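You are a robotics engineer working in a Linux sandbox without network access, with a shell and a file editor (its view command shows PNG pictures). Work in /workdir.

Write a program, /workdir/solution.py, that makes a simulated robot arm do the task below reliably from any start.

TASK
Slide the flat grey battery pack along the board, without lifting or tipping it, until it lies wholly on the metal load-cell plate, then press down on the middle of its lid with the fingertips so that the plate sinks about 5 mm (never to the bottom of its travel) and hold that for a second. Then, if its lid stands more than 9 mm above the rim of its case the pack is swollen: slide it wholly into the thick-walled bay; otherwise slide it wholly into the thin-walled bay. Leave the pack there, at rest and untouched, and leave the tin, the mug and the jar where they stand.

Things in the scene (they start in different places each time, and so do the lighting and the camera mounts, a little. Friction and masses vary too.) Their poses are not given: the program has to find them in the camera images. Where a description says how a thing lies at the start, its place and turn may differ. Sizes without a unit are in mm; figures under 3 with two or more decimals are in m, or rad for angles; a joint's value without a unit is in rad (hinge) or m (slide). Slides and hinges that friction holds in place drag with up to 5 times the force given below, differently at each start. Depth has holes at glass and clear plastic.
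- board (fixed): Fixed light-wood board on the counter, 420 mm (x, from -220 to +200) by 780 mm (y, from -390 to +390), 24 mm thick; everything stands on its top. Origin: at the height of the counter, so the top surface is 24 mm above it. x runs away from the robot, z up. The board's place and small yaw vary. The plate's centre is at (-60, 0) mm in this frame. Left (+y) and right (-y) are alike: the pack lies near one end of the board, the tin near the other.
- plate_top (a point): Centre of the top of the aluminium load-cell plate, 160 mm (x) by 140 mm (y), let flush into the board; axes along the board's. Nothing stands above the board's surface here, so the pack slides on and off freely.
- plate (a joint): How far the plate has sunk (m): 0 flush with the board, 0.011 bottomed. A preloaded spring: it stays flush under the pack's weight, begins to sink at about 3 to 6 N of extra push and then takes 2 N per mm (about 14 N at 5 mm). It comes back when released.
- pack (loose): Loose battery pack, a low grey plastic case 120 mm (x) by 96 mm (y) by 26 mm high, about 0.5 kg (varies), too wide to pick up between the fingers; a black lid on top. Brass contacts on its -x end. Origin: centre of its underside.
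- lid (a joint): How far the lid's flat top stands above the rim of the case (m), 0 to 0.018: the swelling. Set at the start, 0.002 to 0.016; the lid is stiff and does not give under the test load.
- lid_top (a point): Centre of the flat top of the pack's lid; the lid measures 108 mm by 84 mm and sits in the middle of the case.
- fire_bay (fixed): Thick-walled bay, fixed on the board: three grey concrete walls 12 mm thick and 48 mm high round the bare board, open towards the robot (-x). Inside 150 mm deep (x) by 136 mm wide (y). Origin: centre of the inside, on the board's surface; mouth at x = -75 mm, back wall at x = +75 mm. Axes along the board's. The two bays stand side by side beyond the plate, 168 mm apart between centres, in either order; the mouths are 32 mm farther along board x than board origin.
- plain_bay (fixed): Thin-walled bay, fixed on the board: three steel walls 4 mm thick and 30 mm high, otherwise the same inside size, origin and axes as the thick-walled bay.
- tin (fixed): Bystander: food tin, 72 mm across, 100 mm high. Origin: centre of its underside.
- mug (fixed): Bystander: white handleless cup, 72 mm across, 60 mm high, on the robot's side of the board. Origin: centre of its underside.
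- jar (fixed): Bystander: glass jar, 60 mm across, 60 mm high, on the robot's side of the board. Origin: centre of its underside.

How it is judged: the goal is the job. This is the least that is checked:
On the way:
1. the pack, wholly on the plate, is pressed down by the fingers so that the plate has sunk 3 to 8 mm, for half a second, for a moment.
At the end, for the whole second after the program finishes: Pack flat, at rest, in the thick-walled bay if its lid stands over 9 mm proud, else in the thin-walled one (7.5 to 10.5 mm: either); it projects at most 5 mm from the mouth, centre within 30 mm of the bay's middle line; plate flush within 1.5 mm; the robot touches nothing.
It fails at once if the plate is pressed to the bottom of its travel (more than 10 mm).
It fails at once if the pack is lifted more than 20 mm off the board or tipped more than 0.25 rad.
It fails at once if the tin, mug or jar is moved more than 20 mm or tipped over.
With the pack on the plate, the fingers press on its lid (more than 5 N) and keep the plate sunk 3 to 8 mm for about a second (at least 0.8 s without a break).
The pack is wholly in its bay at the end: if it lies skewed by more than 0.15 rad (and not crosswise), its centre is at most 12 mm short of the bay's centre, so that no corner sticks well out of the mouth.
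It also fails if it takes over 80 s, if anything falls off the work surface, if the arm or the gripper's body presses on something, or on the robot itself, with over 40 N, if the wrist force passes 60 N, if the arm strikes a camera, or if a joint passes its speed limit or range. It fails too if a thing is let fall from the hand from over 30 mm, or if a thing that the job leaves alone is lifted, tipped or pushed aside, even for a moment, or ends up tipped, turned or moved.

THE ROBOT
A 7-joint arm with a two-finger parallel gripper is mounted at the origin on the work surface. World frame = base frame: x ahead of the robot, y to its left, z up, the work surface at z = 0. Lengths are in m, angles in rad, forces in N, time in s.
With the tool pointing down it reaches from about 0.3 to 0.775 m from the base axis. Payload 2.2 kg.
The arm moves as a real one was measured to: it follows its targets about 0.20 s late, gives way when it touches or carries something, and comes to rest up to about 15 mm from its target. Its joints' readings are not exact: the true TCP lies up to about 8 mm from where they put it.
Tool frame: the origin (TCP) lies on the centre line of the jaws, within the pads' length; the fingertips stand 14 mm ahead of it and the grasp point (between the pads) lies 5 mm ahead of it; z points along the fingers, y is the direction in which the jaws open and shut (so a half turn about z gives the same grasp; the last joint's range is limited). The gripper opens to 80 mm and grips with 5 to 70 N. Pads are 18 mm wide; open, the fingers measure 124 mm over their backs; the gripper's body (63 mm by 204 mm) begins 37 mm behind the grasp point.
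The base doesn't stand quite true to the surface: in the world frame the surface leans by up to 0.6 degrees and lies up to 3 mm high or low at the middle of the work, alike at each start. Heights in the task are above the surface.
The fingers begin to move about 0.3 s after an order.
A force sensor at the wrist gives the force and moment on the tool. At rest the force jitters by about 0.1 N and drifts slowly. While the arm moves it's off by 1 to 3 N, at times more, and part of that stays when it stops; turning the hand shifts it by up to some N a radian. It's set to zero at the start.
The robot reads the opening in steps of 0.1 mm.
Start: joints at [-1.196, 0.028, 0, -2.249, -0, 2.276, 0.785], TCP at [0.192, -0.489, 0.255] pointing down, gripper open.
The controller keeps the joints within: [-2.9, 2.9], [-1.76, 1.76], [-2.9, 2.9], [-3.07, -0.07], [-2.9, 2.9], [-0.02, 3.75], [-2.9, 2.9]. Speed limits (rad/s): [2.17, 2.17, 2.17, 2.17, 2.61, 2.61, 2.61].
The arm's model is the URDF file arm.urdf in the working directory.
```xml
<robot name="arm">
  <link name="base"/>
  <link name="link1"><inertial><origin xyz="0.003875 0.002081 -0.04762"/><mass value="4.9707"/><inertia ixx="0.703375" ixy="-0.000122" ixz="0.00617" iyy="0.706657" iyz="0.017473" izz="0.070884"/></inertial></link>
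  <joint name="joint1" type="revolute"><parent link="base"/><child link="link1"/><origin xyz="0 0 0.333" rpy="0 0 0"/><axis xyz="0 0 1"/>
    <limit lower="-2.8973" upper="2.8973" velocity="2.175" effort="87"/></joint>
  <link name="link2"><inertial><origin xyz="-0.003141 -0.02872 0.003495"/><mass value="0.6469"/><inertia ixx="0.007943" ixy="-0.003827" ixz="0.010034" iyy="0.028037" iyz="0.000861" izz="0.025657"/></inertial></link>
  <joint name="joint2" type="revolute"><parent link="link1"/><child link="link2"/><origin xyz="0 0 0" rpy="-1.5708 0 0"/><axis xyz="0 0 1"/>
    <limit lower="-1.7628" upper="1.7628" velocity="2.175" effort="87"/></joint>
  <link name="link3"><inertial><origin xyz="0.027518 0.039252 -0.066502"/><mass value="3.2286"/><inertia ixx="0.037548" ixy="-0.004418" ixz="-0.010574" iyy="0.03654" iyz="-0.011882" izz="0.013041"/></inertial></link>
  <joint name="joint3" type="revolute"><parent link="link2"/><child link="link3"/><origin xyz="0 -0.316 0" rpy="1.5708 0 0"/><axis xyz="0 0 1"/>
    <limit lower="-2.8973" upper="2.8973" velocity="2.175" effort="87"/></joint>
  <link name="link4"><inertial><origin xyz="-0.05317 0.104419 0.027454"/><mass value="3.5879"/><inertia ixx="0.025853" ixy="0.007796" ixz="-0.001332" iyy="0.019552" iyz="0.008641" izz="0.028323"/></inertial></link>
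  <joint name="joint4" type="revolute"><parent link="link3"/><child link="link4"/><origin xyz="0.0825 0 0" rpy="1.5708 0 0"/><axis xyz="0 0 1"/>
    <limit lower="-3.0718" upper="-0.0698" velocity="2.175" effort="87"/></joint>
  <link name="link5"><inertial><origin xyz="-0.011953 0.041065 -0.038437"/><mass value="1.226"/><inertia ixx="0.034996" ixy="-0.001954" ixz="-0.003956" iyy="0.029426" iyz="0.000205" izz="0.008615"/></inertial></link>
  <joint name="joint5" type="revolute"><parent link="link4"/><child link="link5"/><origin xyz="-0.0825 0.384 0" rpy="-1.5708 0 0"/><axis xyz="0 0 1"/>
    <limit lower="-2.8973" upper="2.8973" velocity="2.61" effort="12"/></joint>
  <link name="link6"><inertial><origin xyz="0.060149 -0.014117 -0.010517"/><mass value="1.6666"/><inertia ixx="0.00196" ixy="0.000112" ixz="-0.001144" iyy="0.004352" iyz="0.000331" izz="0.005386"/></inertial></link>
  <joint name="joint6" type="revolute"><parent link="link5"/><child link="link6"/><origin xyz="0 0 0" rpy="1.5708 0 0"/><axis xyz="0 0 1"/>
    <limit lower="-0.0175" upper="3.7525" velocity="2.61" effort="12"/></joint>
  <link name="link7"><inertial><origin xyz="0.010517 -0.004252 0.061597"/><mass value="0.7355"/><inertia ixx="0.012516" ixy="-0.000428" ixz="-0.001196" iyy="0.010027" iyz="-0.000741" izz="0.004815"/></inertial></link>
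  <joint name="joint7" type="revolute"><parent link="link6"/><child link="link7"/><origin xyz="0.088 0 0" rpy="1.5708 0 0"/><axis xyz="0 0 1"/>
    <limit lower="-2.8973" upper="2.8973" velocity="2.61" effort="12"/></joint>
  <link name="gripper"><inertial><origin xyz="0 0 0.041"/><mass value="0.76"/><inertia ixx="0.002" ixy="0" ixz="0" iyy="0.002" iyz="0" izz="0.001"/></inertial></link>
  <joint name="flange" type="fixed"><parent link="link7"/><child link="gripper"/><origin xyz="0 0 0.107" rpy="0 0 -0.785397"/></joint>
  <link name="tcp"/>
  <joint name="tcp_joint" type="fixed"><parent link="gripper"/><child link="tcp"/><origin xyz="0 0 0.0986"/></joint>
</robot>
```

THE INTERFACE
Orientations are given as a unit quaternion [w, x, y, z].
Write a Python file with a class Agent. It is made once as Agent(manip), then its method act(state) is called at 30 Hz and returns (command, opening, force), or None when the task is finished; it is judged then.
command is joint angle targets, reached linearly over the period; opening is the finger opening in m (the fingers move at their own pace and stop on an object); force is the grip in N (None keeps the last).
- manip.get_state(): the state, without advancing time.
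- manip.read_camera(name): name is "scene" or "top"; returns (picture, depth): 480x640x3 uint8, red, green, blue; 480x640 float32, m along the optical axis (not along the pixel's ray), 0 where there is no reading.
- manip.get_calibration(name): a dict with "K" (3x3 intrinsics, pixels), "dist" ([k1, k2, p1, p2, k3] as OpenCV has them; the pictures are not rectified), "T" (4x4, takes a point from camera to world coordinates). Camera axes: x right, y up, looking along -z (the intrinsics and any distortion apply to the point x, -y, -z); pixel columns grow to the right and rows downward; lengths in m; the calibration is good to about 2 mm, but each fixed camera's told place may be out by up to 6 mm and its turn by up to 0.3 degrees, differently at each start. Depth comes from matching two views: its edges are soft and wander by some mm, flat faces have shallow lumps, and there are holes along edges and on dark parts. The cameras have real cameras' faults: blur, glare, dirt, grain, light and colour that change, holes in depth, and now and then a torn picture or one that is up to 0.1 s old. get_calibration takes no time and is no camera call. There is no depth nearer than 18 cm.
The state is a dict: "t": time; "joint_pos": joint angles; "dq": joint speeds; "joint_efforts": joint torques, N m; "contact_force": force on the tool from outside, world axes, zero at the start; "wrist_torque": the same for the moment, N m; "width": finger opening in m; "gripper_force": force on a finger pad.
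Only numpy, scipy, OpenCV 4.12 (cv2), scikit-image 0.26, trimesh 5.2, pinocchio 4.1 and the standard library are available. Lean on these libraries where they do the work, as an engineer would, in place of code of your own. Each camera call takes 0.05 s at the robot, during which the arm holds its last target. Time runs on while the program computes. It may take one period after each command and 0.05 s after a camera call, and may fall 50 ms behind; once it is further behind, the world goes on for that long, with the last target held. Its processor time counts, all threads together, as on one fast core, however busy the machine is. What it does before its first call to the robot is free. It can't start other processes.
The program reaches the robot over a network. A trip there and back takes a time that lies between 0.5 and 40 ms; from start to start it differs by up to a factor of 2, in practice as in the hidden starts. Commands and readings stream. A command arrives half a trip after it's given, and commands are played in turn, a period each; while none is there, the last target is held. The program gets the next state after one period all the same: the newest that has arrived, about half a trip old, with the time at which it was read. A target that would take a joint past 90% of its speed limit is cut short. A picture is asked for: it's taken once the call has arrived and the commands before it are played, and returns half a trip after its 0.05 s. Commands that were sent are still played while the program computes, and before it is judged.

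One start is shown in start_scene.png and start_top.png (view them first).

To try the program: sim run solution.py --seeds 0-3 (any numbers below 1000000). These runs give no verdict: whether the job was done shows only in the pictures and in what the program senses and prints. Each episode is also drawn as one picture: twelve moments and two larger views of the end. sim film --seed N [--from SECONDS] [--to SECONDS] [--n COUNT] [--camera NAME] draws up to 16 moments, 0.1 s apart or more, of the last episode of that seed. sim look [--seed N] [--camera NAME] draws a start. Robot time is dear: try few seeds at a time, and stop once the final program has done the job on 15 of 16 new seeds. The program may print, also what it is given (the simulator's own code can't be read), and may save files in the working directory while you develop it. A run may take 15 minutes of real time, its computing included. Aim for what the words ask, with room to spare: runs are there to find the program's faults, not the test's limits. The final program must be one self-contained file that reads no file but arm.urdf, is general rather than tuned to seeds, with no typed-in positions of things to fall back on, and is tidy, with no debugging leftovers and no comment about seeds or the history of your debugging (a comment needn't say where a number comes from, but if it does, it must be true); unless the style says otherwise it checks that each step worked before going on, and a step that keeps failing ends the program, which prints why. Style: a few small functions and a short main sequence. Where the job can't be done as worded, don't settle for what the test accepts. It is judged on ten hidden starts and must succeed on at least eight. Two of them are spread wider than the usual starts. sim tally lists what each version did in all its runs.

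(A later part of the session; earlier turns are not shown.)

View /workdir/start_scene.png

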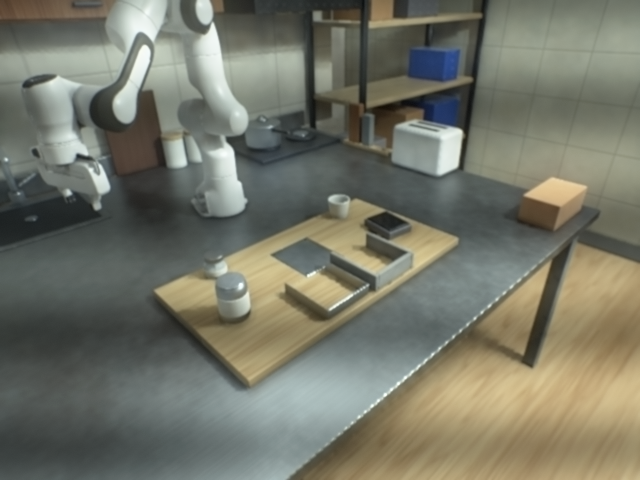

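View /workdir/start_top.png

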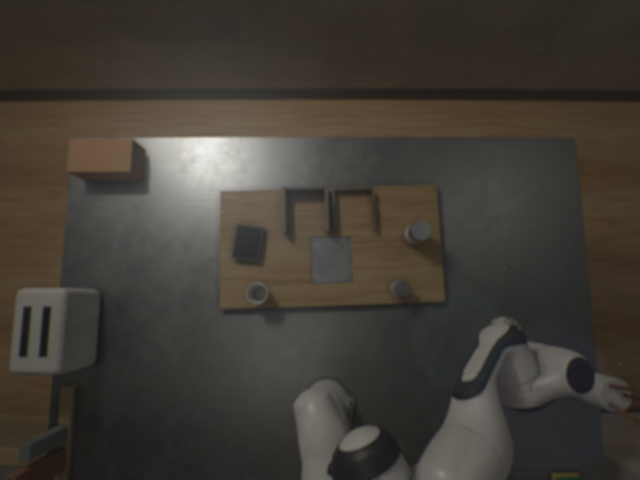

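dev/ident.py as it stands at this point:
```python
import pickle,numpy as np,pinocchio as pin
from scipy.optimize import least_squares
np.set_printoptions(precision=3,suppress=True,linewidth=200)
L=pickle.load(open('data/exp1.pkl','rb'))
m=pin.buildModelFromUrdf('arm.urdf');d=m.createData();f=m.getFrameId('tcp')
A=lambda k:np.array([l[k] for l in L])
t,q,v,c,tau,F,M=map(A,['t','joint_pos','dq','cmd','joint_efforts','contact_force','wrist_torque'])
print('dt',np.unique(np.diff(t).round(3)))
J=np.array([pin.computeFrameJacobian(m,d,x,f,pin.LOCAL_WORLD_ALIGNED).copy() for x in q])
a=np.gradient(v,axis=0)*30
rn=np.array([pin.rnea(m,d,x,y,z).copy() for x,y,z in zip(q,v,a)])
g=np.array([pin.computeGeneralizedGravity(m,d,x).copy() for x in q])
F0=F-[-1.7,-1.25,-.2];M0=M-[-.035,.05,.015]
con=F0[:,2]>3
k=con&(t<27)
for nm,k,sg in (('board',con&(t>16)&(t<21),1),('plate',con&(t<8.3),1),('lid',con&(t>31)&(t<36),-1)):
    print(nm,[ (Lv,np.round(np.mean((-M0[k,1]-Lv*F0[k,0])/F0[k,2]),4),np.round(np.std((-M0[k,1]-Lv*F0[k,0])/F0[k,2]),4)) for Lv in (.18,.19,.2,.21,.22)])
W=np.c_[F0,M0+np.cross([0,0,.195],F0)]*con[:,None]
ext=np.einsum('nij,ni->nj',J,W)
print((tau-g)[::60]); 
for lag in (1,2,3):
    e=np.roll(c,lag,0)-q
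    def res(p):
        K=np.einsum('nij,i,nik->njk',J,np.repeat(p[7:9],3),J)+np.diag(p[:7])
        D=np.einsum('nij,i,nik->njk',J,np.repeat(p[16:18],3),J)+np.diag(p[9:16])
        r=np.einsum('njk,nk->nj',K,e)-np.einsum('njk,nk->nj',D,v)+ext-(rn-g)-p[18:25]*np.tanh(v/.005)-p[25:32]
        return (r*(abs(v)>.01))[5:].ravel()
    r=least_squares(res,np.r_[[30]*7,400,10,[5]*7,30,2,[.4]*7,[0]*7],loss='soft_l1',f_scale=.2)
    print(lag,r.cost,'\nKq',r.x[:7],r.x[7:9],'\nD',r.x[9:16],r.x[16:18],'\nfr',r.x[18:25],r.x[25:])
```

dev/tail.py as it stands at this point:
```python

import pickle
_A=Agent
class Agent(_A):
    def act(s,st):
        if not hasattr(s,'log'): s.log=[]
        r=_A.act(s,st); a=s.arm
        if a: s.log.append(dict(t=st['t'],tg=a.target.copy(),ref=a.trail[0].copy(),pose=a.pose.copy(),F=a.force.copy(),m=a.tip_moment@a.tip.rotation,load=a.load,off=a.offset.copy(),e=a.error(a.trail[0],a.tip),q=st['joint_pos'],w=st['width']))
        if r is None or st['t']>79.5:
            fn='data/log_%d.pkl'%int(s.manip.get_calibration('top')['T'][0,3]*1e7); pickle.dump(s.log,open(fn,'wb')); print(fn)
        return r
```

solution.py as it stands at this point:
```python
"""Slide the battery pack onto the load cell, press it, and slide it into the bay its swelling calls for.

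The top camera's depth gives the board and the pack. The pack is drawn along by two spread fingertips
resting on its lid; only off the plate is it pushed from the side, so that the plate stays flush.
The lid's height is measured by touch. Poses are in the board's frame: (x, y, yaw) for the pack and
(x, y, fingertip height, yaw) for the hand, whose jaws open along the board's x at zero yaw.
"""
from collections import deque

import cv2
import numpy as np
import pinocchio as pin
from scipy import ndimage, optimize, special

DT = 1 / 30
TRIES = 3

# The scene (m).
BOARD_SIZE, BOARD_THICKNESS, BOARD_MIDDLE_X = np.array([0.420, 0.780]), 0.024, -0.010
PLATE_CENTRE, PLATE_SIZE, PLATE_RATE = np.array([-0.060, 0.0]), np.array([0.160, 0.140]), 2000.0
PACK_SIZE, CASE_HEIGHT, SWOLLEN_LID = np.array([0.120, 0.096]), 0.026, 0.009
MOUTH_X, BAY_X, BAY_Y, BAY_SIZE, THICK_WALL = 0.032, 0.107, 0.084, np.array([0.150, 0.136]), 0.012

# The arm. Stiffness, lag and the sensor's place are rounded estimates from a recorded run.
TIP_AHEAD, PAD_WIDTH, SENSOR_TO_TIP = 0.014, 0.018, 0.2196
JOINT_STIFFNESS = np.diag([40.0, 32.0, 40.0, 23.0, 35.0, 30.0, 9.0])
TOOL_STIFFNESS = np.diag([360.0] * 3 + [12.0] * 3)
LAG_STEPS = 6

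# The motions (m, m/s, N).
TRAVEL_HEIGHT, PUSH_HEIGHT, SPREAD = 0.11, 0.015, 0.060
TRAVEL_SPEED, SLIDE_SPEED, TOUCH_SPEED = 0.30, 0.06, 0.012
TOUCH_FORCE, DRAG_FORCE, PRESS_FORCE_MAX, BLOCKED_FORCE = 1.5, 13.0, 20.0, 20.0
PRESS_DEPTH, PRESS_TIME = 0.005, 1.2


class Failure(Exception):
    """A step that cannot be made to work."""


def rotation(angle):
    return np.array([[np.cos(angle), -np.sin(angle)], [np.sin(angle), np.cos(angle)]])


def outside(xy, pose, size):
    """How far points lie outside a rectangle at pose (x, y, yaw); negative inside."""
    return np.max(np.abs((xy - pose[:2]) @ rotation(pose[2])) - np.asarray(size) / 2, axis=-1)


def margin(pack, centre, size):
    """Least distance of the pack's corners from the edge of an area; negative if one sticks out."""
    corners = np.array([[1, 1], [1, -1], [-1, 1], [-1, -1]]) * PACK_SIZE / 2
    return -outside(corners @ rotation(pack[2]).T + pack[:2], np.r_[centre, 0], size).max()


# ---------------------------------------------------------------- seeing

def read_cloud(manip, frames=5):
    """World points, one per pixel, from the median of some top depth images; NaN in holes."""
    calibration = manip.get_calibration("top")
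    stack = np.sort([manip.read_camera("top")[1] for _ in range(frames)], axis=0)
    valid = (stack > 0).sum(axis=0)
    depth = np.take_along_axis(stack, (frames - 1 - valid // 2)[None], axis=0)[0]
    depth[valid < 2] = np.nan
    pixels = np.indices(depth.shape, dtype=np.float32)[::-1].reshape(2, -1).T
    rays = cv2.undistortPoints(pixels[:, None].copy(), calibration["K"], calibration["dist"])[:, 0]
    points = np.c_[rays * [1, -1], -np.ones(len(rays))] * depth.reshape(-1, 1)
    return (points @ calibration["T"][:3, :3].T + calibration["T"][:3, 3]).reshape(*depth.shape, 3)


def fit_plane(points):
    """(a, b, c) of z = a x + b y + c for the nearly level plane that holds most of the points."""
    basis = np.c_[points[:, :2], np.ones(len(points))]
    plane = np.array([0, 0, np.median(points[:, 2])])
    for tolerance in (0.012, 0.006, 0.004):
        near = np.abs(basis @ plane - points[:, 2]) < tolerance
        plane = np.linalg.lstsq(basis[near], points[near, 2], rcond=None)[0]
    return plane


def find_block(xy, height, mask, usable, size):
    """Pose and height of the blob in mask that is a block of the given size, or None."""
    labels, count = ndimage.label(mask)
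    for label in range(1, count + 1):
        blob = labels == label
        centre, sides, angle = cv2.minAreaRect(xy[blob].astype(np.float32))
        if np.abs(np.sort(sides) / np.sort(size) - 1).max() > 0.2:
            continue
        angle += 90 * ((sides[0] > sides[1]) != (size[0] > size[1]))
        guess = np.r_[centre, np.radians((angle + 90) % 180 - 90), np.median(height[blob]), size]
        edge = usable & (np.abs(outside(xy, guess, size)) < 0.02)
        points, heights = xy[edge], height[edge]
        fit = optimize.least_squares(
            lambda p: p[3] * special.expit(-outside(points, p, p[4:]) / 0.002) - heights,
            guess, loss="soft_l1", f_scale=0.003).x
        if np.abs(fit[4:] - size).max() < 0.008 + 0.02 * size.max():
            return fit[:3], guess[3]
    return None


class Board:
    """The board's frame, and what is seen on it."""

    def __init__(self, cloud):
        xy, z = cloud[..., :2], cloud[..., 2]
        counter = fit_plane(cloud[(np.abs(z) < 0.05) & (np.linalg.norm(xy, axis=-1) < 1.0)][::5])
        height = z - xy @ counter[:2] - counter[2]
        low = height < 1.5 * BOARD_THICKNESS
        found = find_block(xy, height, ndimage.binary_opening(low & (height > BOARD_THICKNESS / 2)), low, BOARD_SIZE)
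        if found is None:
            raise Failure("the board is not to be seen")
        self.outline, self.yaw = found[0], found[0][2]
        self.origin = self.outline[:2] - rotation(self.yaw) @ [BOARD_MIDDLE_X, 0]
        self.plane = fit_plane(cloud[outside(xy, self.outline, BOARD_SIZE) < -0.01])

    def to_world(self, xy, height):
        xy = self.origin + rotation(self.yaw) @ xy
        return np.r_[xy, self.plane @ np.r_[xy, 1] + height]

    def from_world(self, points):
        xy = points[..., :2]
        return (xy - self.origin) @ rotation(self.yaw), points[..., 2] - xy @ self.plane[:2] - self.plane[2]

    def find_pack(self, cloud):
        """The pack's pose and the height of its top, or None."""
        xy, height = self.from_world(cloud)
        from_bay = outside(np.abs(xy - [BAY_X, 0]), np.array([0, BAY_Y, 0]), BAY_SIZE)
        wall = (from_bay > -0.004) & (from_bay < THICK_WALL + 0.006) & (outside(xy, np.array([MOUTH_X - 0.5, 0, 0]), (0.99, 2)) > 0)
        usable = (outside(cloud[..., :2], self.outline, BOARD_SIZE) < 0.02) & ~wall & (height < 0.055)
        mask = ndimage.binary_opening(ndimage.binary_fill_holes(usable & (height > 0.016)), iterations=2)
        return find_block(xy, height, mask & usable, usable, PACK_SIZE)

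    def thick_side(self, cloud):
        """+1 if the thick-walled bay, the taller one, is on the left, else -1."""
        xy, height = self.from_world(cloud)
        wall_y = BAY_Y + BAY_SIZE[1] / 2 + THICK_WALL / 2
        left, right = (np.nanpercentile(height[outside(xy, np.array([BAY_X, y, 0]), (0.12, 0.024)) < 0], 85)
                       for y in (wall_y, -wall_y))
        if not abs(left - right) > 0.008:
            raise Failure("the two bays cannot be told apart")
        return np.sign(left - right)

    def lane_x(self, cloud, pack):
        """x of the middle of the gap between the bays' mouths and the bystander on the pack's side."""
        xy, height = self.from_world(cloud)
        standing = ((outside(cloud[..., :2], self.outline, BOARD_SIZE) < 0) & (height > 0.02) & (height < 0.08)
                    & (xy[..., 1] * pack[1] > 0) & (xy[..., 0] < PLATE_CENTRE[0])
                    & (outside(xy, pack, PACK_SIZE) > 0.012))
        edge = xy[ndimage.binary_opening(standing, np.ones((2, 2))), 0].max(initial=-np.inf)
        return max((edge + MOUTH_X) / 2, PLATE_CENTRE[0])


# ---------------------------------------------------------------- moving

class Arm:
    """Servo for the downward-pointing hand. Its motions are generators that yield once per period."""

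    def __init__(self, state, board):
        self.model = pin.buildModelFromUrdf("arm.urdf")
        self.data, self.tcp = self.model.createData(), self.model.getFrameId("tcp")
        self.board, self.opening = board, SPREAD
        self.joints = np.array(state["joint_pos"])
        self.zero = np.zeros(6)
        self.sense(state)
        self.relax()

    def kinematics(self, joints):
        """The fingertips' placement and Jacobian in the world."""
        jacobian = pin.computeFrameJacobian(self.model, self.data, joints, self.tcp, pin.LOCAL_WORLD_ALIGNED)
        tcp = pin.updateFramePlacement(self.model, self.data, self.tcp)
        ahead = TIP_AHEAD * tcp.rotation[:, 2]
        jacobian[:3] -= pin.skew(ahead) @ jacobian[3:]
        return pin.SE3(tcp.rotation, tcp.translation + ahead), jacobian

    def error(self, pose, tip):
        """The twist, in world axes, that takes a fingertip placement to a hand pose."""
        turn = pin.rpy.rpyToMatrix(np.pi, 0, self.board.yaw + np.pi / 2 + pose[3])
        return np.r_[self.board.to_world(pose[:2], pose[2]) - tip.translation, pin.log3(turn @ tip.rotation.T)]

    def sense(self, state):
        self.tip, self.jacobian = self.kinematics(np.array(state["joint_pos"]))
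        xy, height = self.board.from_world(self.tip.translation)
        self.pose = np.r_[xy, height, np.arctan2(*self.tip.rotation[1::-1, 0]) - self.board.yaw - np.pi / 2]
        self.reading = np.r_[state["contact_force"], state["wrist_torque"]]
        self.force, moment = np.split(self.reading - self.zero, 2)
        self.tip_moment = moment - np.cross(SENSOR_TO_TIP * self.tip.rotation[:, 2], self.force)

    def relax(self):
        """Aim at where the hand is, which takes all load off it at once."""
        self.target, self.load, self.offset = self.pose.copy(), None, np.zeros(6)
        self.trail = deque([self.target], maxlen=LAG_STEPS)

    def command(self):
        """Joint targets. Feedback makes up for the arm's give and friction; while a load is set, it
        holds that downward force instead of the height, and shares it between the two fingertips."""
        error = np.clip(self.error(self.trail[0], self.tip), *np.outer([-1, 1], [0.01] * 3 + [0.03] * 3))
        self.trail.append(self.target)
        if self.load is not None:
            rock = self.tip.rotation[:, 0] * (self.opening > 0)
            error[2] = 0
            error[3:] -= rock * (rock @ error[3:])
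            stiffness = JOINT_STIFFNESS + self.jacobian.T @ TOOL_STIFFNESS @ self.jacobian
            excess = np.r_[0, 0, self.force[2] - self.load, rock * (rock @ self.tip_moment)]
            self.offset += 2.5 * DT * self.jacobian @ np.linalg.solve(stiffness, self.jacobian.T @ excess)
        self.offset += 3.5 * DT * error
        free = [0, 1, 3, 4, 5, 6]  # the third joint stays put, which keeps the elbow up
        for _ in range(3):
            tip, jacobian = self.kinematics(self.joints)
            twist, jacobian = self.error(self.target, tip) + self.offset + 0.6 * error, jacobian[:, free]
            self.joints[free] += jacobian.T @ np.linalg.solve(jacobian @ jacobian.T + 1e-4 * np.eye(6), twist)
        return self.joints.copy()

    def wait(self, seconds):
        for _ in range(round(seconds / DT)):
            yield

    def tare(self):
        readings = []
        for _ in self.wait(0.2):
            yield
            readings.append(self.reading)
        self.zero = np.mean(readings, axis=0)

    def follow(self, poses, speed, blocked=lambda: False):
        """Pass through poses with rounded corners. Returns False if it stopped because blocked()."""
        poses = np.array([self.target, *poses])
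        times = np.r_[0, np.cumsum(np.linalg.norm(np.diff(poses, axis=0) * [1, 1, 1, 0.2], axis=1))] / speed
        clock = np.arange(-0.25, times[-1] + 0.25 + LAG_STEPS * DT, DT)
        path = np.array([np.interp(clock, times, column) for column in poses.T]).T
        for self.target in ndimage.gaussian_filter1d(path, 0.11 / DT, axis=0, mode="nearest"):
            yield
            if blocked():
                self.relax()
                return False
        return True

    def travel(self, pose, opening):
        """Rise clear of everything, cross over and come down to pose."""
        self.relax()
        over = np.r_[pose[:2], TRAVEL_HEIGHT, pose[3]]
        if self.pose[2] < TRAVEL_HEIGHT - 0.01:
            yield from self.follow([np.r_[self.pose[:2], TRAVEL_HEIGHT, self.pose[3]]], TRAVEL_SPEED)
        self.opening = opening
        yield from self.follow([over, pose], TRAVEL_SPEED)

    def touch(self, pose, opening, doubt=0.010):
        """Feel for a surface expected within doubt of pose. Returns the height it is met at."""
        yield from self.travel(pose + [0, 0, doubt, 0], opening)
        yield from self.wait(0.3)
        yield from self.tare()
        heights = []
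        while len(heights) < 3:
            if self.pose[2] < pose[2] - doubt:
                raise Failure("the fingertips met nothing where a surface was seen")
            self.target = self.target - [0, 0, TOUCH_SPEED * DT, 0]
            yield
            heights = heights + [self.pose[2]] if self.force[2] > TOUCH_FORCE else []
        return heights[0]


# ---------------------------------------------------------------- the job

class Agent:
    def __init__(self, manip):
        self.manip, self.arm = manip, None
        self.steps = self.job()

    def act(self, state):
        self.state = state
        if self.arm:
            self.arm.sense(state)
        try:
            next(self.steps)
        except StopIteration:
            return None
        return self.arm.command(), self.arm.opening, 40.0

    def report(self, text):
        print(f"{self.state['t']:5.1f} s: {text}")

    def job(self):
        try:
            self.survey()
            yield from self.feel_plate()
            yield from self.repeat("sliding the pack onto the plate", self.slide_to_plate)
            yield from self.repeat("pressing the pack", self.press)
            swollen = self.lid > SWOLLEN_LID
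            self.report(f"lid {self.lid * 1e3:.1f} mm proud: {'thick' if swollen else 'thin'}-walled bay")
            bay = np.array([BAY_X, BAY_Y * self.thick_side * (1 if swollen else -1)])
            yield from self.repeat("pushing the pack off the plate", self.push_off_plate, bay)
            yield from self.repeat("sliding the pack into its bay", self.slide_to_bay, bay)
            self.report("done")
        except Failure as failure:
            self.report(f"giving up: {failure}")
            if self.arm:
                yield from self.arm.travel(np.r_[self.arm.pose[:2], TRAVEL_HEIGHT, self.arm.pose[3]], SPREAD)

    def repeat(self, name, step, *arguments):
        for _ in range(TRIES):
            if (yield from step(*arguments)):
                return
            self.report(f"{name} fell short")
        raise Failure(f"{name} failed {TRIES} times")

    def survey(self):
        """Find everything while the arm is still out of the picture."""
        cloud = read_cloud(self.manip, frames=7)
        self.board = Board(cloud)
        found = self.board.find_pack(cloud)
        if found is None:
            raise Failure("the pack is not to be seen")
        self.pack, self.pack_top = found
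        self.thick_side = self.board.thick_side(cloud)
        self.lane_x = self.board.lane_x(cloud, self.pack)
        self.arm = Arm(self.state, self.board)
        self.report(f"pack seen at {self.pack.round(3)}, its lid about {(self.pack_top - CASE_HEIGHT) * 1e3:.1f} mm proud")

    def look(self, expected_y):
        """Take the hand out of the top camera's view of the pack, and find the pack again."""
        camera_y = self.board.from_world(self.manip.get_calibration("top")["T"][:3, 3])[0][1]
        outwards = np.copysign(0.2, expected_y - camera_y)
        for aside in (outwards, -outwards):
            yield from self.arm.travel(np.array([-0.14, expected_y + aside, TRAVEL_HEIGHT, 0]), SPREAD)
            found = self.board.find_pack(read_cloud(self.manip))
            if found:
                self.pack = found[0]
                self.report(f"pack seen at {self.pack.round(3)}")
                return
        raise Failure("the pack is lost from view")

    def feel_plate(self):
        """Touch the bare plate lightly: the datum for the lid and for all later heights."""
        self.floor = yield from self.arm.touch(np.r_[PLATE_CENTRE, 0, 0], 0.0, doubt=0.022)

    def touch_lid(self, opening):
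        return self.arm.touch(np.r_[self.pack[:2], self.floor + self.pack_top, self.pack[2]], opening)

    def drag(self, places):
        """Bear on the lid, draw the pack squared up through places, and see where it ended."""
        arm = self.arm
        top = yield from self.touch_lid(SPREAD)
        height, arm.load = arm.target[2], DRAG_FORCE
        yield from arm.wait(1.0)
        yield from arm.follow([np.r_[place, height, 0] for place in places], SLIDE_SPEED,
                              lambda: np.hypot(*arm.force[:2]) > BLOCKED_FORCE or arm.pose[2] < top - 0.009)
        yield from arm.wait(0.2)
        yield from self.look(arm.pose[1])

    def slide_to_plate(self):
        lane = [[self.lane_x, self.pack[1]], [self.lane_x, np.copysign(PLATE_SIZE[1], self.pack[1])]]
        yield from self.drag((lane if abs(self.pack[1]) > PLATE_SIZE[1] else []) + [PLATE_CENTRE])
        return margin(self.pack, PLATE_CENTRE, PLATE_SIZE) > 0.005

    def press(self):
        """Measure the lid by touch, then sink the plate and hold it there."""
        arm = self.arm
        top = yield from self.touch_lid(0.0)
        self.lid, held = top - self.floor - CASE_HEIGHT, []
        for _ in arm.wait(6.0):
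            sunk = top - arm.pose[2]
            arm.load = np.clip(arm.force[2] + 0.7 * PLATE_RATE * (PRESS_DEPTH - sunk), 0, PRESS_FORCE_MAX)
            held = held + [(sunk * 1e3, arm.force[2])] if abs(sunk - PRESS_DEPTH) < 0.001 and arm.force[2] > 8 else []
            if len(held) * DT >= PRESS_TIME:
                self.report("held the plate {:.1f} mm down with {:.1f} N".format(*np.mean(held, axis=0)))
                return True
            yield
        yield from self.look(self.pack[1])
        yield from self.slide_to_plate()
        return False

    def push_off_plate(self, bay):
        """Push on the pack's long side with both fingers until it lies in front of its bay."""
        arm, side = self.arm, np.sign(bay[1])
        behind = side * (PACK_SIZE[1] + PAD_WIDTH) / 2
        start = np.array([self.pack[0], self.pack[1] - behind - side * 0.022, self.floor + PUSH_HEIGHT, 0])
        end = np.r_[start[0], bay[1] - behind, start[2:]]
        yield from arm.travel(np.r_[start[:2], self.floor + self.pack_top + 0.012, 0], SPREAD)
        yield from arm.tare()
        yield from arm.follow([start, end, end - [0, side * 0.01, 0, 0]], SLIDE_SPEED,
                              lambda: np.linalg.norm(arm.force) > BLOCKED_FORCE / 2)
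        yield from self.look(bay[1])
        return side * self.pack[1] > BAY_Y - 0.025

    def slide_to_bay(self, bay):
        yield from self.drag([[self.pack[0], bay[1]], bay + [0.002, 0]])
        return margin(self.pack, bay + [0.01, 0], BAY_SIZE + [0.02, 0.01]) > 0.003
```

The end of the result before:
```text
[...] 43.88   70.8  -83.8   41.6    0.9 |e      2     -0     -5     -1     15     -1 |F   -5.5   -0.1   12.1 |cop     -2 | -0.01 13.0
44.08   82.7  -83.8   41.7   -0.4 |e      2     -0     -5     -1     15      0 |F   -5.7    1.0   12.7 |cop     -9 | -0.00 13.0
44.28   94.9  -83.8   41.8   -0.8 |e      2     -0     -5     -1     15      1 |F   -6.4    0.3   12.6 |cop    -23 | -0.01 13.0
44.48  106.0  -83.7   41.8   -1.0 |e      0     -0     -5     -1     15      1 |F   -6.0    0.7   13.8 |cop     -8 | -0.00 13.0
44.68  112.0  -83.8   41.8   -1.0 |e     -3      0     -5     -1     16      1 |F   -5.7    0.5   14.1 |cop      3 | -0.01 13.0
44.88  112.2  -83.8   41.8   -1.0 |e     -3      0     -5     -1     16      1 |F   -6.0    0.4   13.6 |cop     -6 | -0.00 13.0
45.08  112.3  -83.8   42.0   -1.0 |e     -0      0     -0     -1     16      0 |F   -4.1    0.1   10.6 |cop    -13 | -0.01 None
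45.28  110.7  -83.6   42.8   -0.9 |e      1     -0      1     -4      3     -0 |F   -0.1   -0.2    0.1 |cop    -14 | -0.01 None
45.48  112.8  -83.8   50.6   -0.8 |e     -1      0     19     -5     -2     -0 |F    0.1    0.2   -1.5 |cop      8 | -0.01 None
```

```bash
cd /workdir; python - <<'E'
s=open('solution.py').read()
s=s.replace('''# The arm. Stiffness, lag and the sensor's place are rounded estimates from a recorded run.''','''# The arm. Stiffness, friction, lag and the sensor's place are rounded estimates from a recorded run.''')
s=s.replace('''LAG_STEPS = 6
''','''JOINT_FRICTION = np.array([0.5, 0.9, 0.0, 0.7, 0.2, 0.55, 0.35])
DELAY_STEPS, LAG = 3, 0.12
''')
s=s.replace("PRESS_DEPTH, PRESS_TIME = 0.005, 1.2","PRESS_DEPTH, PRESS_TIME, DRAG_RESISTANCE = 0.005, 1.2, 5.0")
a=s.index("    def relax(self)");b=s.index("    def wait(self")
s=s[:a]+'''    def relax(self):
        """Aim at where the hand is, which takes all load off it at once."""
        self.target, self.expected = self.pose.copy(), self.pose.copy()
        self.trail = deque([self.target] * DELAY_STEPS, maxlen=DELAY_STEPS)
        self.load, self.offset = None, np.zeros(6)

    def command(self):
        """Joint targets that make up for the arm's give and friction. While a load is set, the hand
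        holds that downward force instead of its height, and shares it between spread fingertips."""
        velocity = (self.error(self.target, self.tip) - self.error(self.trail[-1], self.tip)) / DT
        self.expected += (self.trail[0] - self.expected) * DT / LAG
        self.trail.append(self.target)
        error = np.clip(self.error(self.expected, self.tip), -ERROR_LIMIT, ERROR_LIMIT)
        give = np.linalg.inv(JOINT_STIFFNESS + self.jacobian.T @ TOOL_STIFFNESS @ self.jacobian)
        torque = JOINT_FRICTION * np.tanh(self.joint_step(self.jacobian, velocity) / 0.01)
        if self.load is not None:
            rock = self.tip.rotation[:, 0] * (self.opening > 0)
            speed = np.linalg.norm(velocity[:2])
            error[:3] *= [speed > 1e-4, speed > 1e-4, 0]
            error[3:] -= rock * (rock @ error[3:])
            correction = np.r_[0, 0, 3 * (self.force[2] - self.load), 5 * rock * (rock @ self.tip_moment)]
            self.offset += DT * self.jacobian @ give @ self.jacobian.T @ correction
            torque += self.jacobian[:2].T @ velocity[:2] * DRAG_RESISTANCE / (speed + 0.003)
        self.offset += 3 * DT * error
        for _ in range(3):
            tip, jacobian = self.kinematics(self.joints)
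            self.joints += self.joint_step(jacobian, self.error(self.target, tip) + self.offset + 0.6 * error)
        return self.joints + give @ torque

    @staticmethod
    def joint_step(jacobian, twist):
        """Damped least squares with the third joint held still, which keeps the elbow up."""
        jacobian = jacobian * [1, 1, 0, 1, 1, 1, 1]
        return jacobian.T @ np.linalg.solve(jacobian @ jacobian.T + 1e-4 * np.eye(6), twist)

'''+s[b:]
s=s.replace("DELAY_STEPS, LAG = 3, 0.12\n","DELAY_STEPS, LAG = 3, 0.12\nERROR_LIMIT = np.array([0.01] * 3 + [0.03] * 3)\n")
s=s.replace("times[-1] + 0.25 + LAG_STEPS * DT, DT)","times[-1] + 0.45, DT)")
s=s.replace('''        yield from self.follow([over, pose], TRAVEL_SPEED)
''','''        yield from self.follow([over], TRAVEL_SPEED)
        if pose[2] < TRAVEL_HEIGHT:
            yield from self.follow([pose], DESCENT_SPEED)
''')
s=s.replace("TRAVEL_SPEED, SLIDE_SPEED, TOUCH_SPEED = 0.30, 0.06, 0.012","TRAVEL_SPEED, DESCENT_SPEED, SLIDE_SPEED, TOUCH_SPEED = 0.30, 0.12, 0.06, 0.012")
s=s.replace('''        yield from self.wait(0.3)
        yield from self.tare()''','''        yield from self.tare()''')
s=s.replace('''        yield from arm.wait(1.0)
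''','''        for _ in arm.wait(2.5):
            yield
            if arm.force[2] > 0.8 * DRAG_FORCE and abs(arm.tip_moment @ arm.tip.rotation[:, 0]) < arm.force[2] * SPREAD / 4:
                break
''')
open('solution.py','w').write(s)
E
sed -i 's/ref=a.trail\[0\].copy()/ref=a.expected.copy()/; s/a.error(a.trail\[0\],a.tip)/a.error(a.expected,a.tip)/' dev/tail.py
cat > dev/armsim.py <<'E'
import sys,numpy as np,pinocchio as pin,pickle
sys.path.insert(0,'.');import solution as S
m=pin.buildModelFromUrdf('arm.urdf');d=m.createData();f=m.getFrameId('tcp')
class Sim:
    def __init__(s,q,delay): s.q=q.copy();s.v=np.zeros(7);s.c=[q.copy()]*(delay+1)
    def step(s,c):
        s.c.append(c);a,b=s.c[0],s.c[1];s.c.pop(0);n=8;h=1/30/n
        J=pin.computeFrameJacobian(m,d,s.q,f,pin.LOCAL_WORLD_ALIGNED);M=pin.crba(m,d,s.q);M=np.triu(M)+np.triu(M,1).T+.1*np.eye(7)
        K=np.diag([40,30,50,25,35,25,10])+J.T@np.diag([400]*3+[15]*3)@J;D=np.diag([4,6,5,5,3,2,1])+J.T@np.diag([37]*3+[2]*3)@J
        fr=np.array([.5,.95,.35,.7,.2,.58,.38]);bias=np.array([0,-.3,0,.5,0,0,0])
        for i in range(n):
            t=K@(a+(b-a)*(i+1)/n-s.q)+bias;v=s.v
            for _ in range(6): v=np.linalg.solve(M/h+D+np.diag(fr/(abs(v)+5e-4)),M@s.v/h+t)
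            s.v=v;s.q=s.q+h*v
L=pickle.load(open('data/exp1.pkl','rb'))
for dl in(0,1,2):
    s=Sim(L[0]['joint_pos'],dl);e=[]
    for l in L[:200]: e.append(s.q-l['joint_pos']);s.step(l['cmd'])
    print('model check, delay',dl,(np.sqrt(np.mean(np.square(e),0))*1e3).round(1))
b=S.Board.__new__(S.Board);b.yaw=0;b.origin=np.array([.55,0]);b.plane=np.array([0,0,.024])
for dl in (1,2,3):
    s=Sim(L[0]['joint_pos'],dl);st=lambda:dict(joint_pos=s.q,contact_force=np.zeros(3),wrist_torque=np.zeros(3));a=S.Arm(st(),b)
    for p in ([-.06,0,.022,0],[.02,.29,.045,.3],[-.14,.2,.11,0],[-.06,0,.045,0],[.1,.08,.045,0]):
        z=[];E=[]
        for _ in a.travel(np.array(p),0): s.step(a.command());a.sense(st());z.append(a.pose[2]);E.append(a.pose-a.expected)
        e=a.pose-p
        for _ in a.wait(.3): s.step(a.command());a.sense(st());z.append(a.pose[2])
        print(dl,len(z)/30-.3,'end',(e*1e3).round(1),'later',((a.pose-p)*1e3).round(1),'under',round((min(z[-30:])-p[2])*1e3,1),'max',(abs(np.array(E)).max(0)*1e3).round())
E
OMP_NUM_THREADS=1 python dev/armsim.py
```

```text
model check, delay 0 [34.1 16.   6.4 15.7  1.1  8.9 29.1]
model check, delay 1 [23.5 11.   6.4 10.6  1.   6.  17.4]
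model check, delay 2 [13.4  7.4  6.4  7.1  1.   6.1  5.8]
1 4.833333333333334 end [ 0.1 -0.  -0.2  0.8] later [0.4 0.  0.2 1.5] under -0.4 max [ 7.  8.  6. 37.]
1 4.0 end [ 0.7 -0.   0.7  0.8] later [0.7 0.3 0.9 1.3] under -0.2 max [ 4. 16. 15. 11.]
1 2.3000000000000003 end [-1.6 -0.1  4.   7.4] later [-1.2 -0.8  1.3  5. ] under -4.8 max [ 9.  5. 13. 17.]
1 2.7 end [ 0.8  0.4 -0.4 -4.2] later [ 1.1  0.2  0.1 -2.3] under -0.9 max [ 5. 16.  7.  4.]
1 3.5 end [ 0.6 -0.   0.7  1.9] later [0.7 0.1 1.1 0.7] under -0.7 max [ 8.  8. 13.  3.]
2 4.833333333333334 end [ 1.4 -0.2 -2.3  3.4] later [ 2.2 -0.  -0.6  2.3] under -2.7 max [ 7.  8.  7. 36.]
2 4.0 end [ 2.   0.4 -1.9  3.1] later [2.  0.4 1.1 3.1] under -5.1 max [ 7. 16. 21. 11.]
2 2.3000000000000003 end [-5.8 -2.   5.7 -0.1] later [-1.4 -0.6 -0.1 -1.7] under -5.0 max [12.  6. 17. 14.]
2 2.7 end [ 2.7  0.1 -2.8 -0.6] later [ 2.2  0.  -0.3 -1.1] under -5.0 max [ 4. 17.  9.  9.]
2 3.5 end [ 1.8  0.2 -1.4  1.4] later [2.1 0.3 0.9 1.4] under -4.3 max [11.  8. 18.  1.]
3 4.833333333333334 end [ 3.2  0.2 -5.9 -0.5] later [ 2.1  0.2  0.4 -0.9] under -6.9 max [ 8.  9. 10. 53.]
3 4.0 end [ 2.5  0.7 -7.4  0.4] later [2.8 1.  3.6 0.8] under -10.5 max [ 8. 20. 24. 19.]
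3 2.3000000000000003 end [-13.   -5.7   6.7 -10.1] later [-3.9  0.1  0.9 -7.2] under -7.0 max [18. 10. 21. 20.]
3 2.7 end [ 3.7 -0.2 -8.  -0.7] later [ 3.1 -0.2  1.7 -1.2] under -10.4 max [ 6. 17. 13. 10.]
3 3.5 end [ 2.5  0.4 -5.2  0.1] later [3.2 0.5 2.3 0.6] under -7.8 max [16. 10. 21.  6.]
```

```bash
cd /workdir; sed -i 's/for dl in(0,1,2):/for dl in(2,3,4):/; s/for dl in (1,2,3):/for dl in (2,3,4):/' dev/armsim.py
cat >> dev/armsim.py <<'E'
E
for cfg in "4 0.13 3 0.6" "4 0.15 3 0.6" "5 0.12 3 0.6" "4 0.14 2.2 0.4" "4 0.14 2.2 0.8"; do set -- $cfg; mkdir -p /tmp/t; sed "s/DELAY_STEPS, LAG = 3, 0.12/DELAY_STEPS, LAG = $1, $2/; s/self.offset += 3 \* DT/self.offset += $3 * DT/; s/0.6 \* error/$4 * error/" solution.py > /tmp/t/solution.py; echo "== $cfg"; sed "s#insert(0,'.')#insert(0,'/tmp/t')#" dev/armsim.py > /tmp/t/a.py; PYTHONDONTWRITEBYTECODE=1 OMP_NUM_THREADS=1 python /tmp/t/a.py | awk 'NR<=3||NR%5==0||NR%5==3'; done
```

```text
== 4 0.13 3 0.6
model check, delay 2 [13.4  7.4  6.4  7.1  1.   6.1  5.8]
model check, delay 3 [6.9 7.5 6.5 7.7 1.  9.  6.7]
model check, delay 4 [12.4 11.2  6.5 11.7  1.  13.  18.3]
2 4.0 end [ 1.7 -0.   1.5  1.3] later [1.7 0.2 2.  1.6] under -0.3 max [ 4. 18. 16. 12.]
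2 3.5 end [ 1.1 -0.   1.2  0.3] later [ 1.4  0.2  2.1 -0.1] under -0.6 max [ 8.  9. 13.  5.]
3 4.0 end [ 2.4  0.2 -3.3  4. ] later [2.6 1.1 2.7 4.2] under -5.6 max [ 7. 18. 22. 13.]
3 3.5 end [ 2.1  0.2 -2.   1. ] later [2.9 0.4 2.1 1.2] under -4.3 max [11.  9. 17.  3.]
4 4.0 end [  2.5  -0.9 -10.2  -3.8] later [ 3.8  1.8  3.5 -0.5] under -11.2 max [ 8. 19. 25. 21.]
4 3.5 end [ 3.4 -0.1 -7.3  1.4] later [ 4.1 -0.   3.8  1.6] under -8.7 max [17. 12. 21. 11.]
== 4 0.15 3 0.6
model check, delay 2 [13.4  7.4  6.4  7.1  1.   6.1  5.8]
model check, delay 3 [6.9 7.5 6.5 7.7 1.  9.  6.7]
model check, delay 4 [12.4 11.2  6.5 11.7  1.  13.  18.3]
2 4.0 end [ 2.2 -0.1  2.3  0.8] later [1.8 0.4 2.5 1.6] under 1.5 max [ 4. 20. 16. 14.]
2 3.5 end [ 1.1 -0.   2.4 -0.1] later [ 1.2  0.2  2.9 -0.2] under 1.5 max [10. 10. 13.  6.]
3 4.0 end [ 2.5  0.4 -0.2  4. ] later [2.1 0.9 2.6 4.2] under -2.8 max [ 5. 20. 21. 15.]
3 3.5 end [ 1.9 -0.  -0.5  2.7] later [2.6 0.2 2.8 2. ] under -2.7 max [10. 10. 16.  3.]
4 4.0 end [ 2.8 -1.8 -8.2 -3.5] later [3.1 2.6 4.6 2.1] under -9.2 max [ 8. 21. 25. 19.]
4 3.5 end [ 3.6 -0.  -5.1  0.6] later [ 3.8 -0.   4.5  0.8] under -6.9 max [15. 12. 21. 10.]
== 5 0.12 3 0.6
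model check, delay 2 [13.4  7.4  6.4  7.1  1.   6.1  5.8]
model check, delay 3 [6.9 7.5 6.5 7.7 1.  9.  6.7]
model check, delay 4 [12.4 11.2  6.5 11.7  1.  13.  18.3]
2 4.0 end [ 1.9 -0.   2.   0.5] later [1.7 0.5 2.2 1.3] under 1.4 max [ 4. 19. 13. 14.]
2 3.5 end [ 0.8 -0.1  2.2 -0.2] later [ 0.9  0.1  2.6 -0.3] under 1.5 max [ 9.  9. 10.  6.]
3 4.0 end [ 2.3 -0.1 -0.5  1.8] later [2.3 0.8 2.  2.9] under -2.5 max [ 5. 18. 18. 13.]
3 3.5 end [ 1.5 -0.  -1.1  2.6] later [2.6 0.2 2.4 1.4] under -2.8 max [ 8.  9. 14.  3.]
4 4.0 end [ 2.3 -2.  -8.5 -3.6] later [3.2 2.6 3.9 2. ] under -9.1 max [ 8. 19. 23. 17.]
4 3.5 end [ 3.1  0.1 -5.3 -0.2] later [4.  0.2 3.5 0.3] under -6.5 max [13. 10. 19.  9.]
== 4 0.14 2.2 0.4
model check, delay 2 [13.4  7.4  6.4  7.1  1.   6.1  5.8]
model check, delay 3 [6.9 7.5 6.5 7.7 1.  9.  6.7]
model check, delay 4 [12.4 11.2  6.5 11.7  1.  13.  18.3]
2 4.0 end [ 1.3 -0.3  0.4 -0.4] later [1.5 0.4 1.5 0.6] under -0.7 max [ 3. 20. 15. 14.]
2 3.5 end [ 0.4 -0.4  0.6  3.5] later [ 0.9 -0.   1.7  3.1] under -0.9 max [ 8. 10. 13.  4.]
3 4.0 end [ 0.8 -0.2 -3.  -0.3] later [2.2 0.6 1.  0.1] under -4.6 max [ 5. 18. 19. 12.]
3 3.5 end [ 0.  -0.3 -3.   0.1] later [1.9 0.2 1.1 0.5] under -4.3 max [ 9.  9. 16.  3.]
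4 4.0 end [-1.  -0.1 -7.6 -0.7] later [ 2.2  1.3  0.4 -0.4] under -8.1 max [ 8. 16. 22. 16.]
4 3.5 end [-0.4 -0.1 -6.9 -0. ] later [2.5 0.3 0.4 0.6] under -7.4 max [14. 10. 18.  9.]
== 4 0.14 2.2 0.8
model check, delay 2 [13.4  7.4  6.4  7.1  1.   6.1  5.8]
model check, delay 3 [6.9 7.5 6.5 7.7 1.  9.  6.7]
model check, delay 4 [12.4 11.2  6.5 11.7  1.  13.  18.3]
2 4.0 end [ 1.1 -0.9  2.  -0.6] later [ 0.9 -0.4  2.   0.3] under 1.7 max [ 4. 19. 15. 13.]
2 3.5 end [ 0.5 -0.3  1.7  1.4] later [ 0.5 -0.1  1.7  0.6] under 1.3 max [ 9.  9. 13.  4.]
3 4.0 end [2.  1.8 0.6 4.1] later [1.5 0.4 0.9 1.3] under -2.3 max [ 6. 18. 21. 15.]
3 3.5 end [ 1.2 -0.2 -0.3  2.4] later [ 1.7 -0.1  1.5  1.3] under -2.0 max [10.  9. 17.  4.]
4 4.0 end [ 2.3  1.9 -6.2  6.3] later [2.3 3.2 4.1 2.3] under -8.5 max [ 8. 23. 24. 21.]
4 3.5 end [ 2.4  0.1 -2.5 -1.3] later [ 3.2  0.2  1.7 -0.9] under -4.3 max [14. 10. 21.  6.]
```

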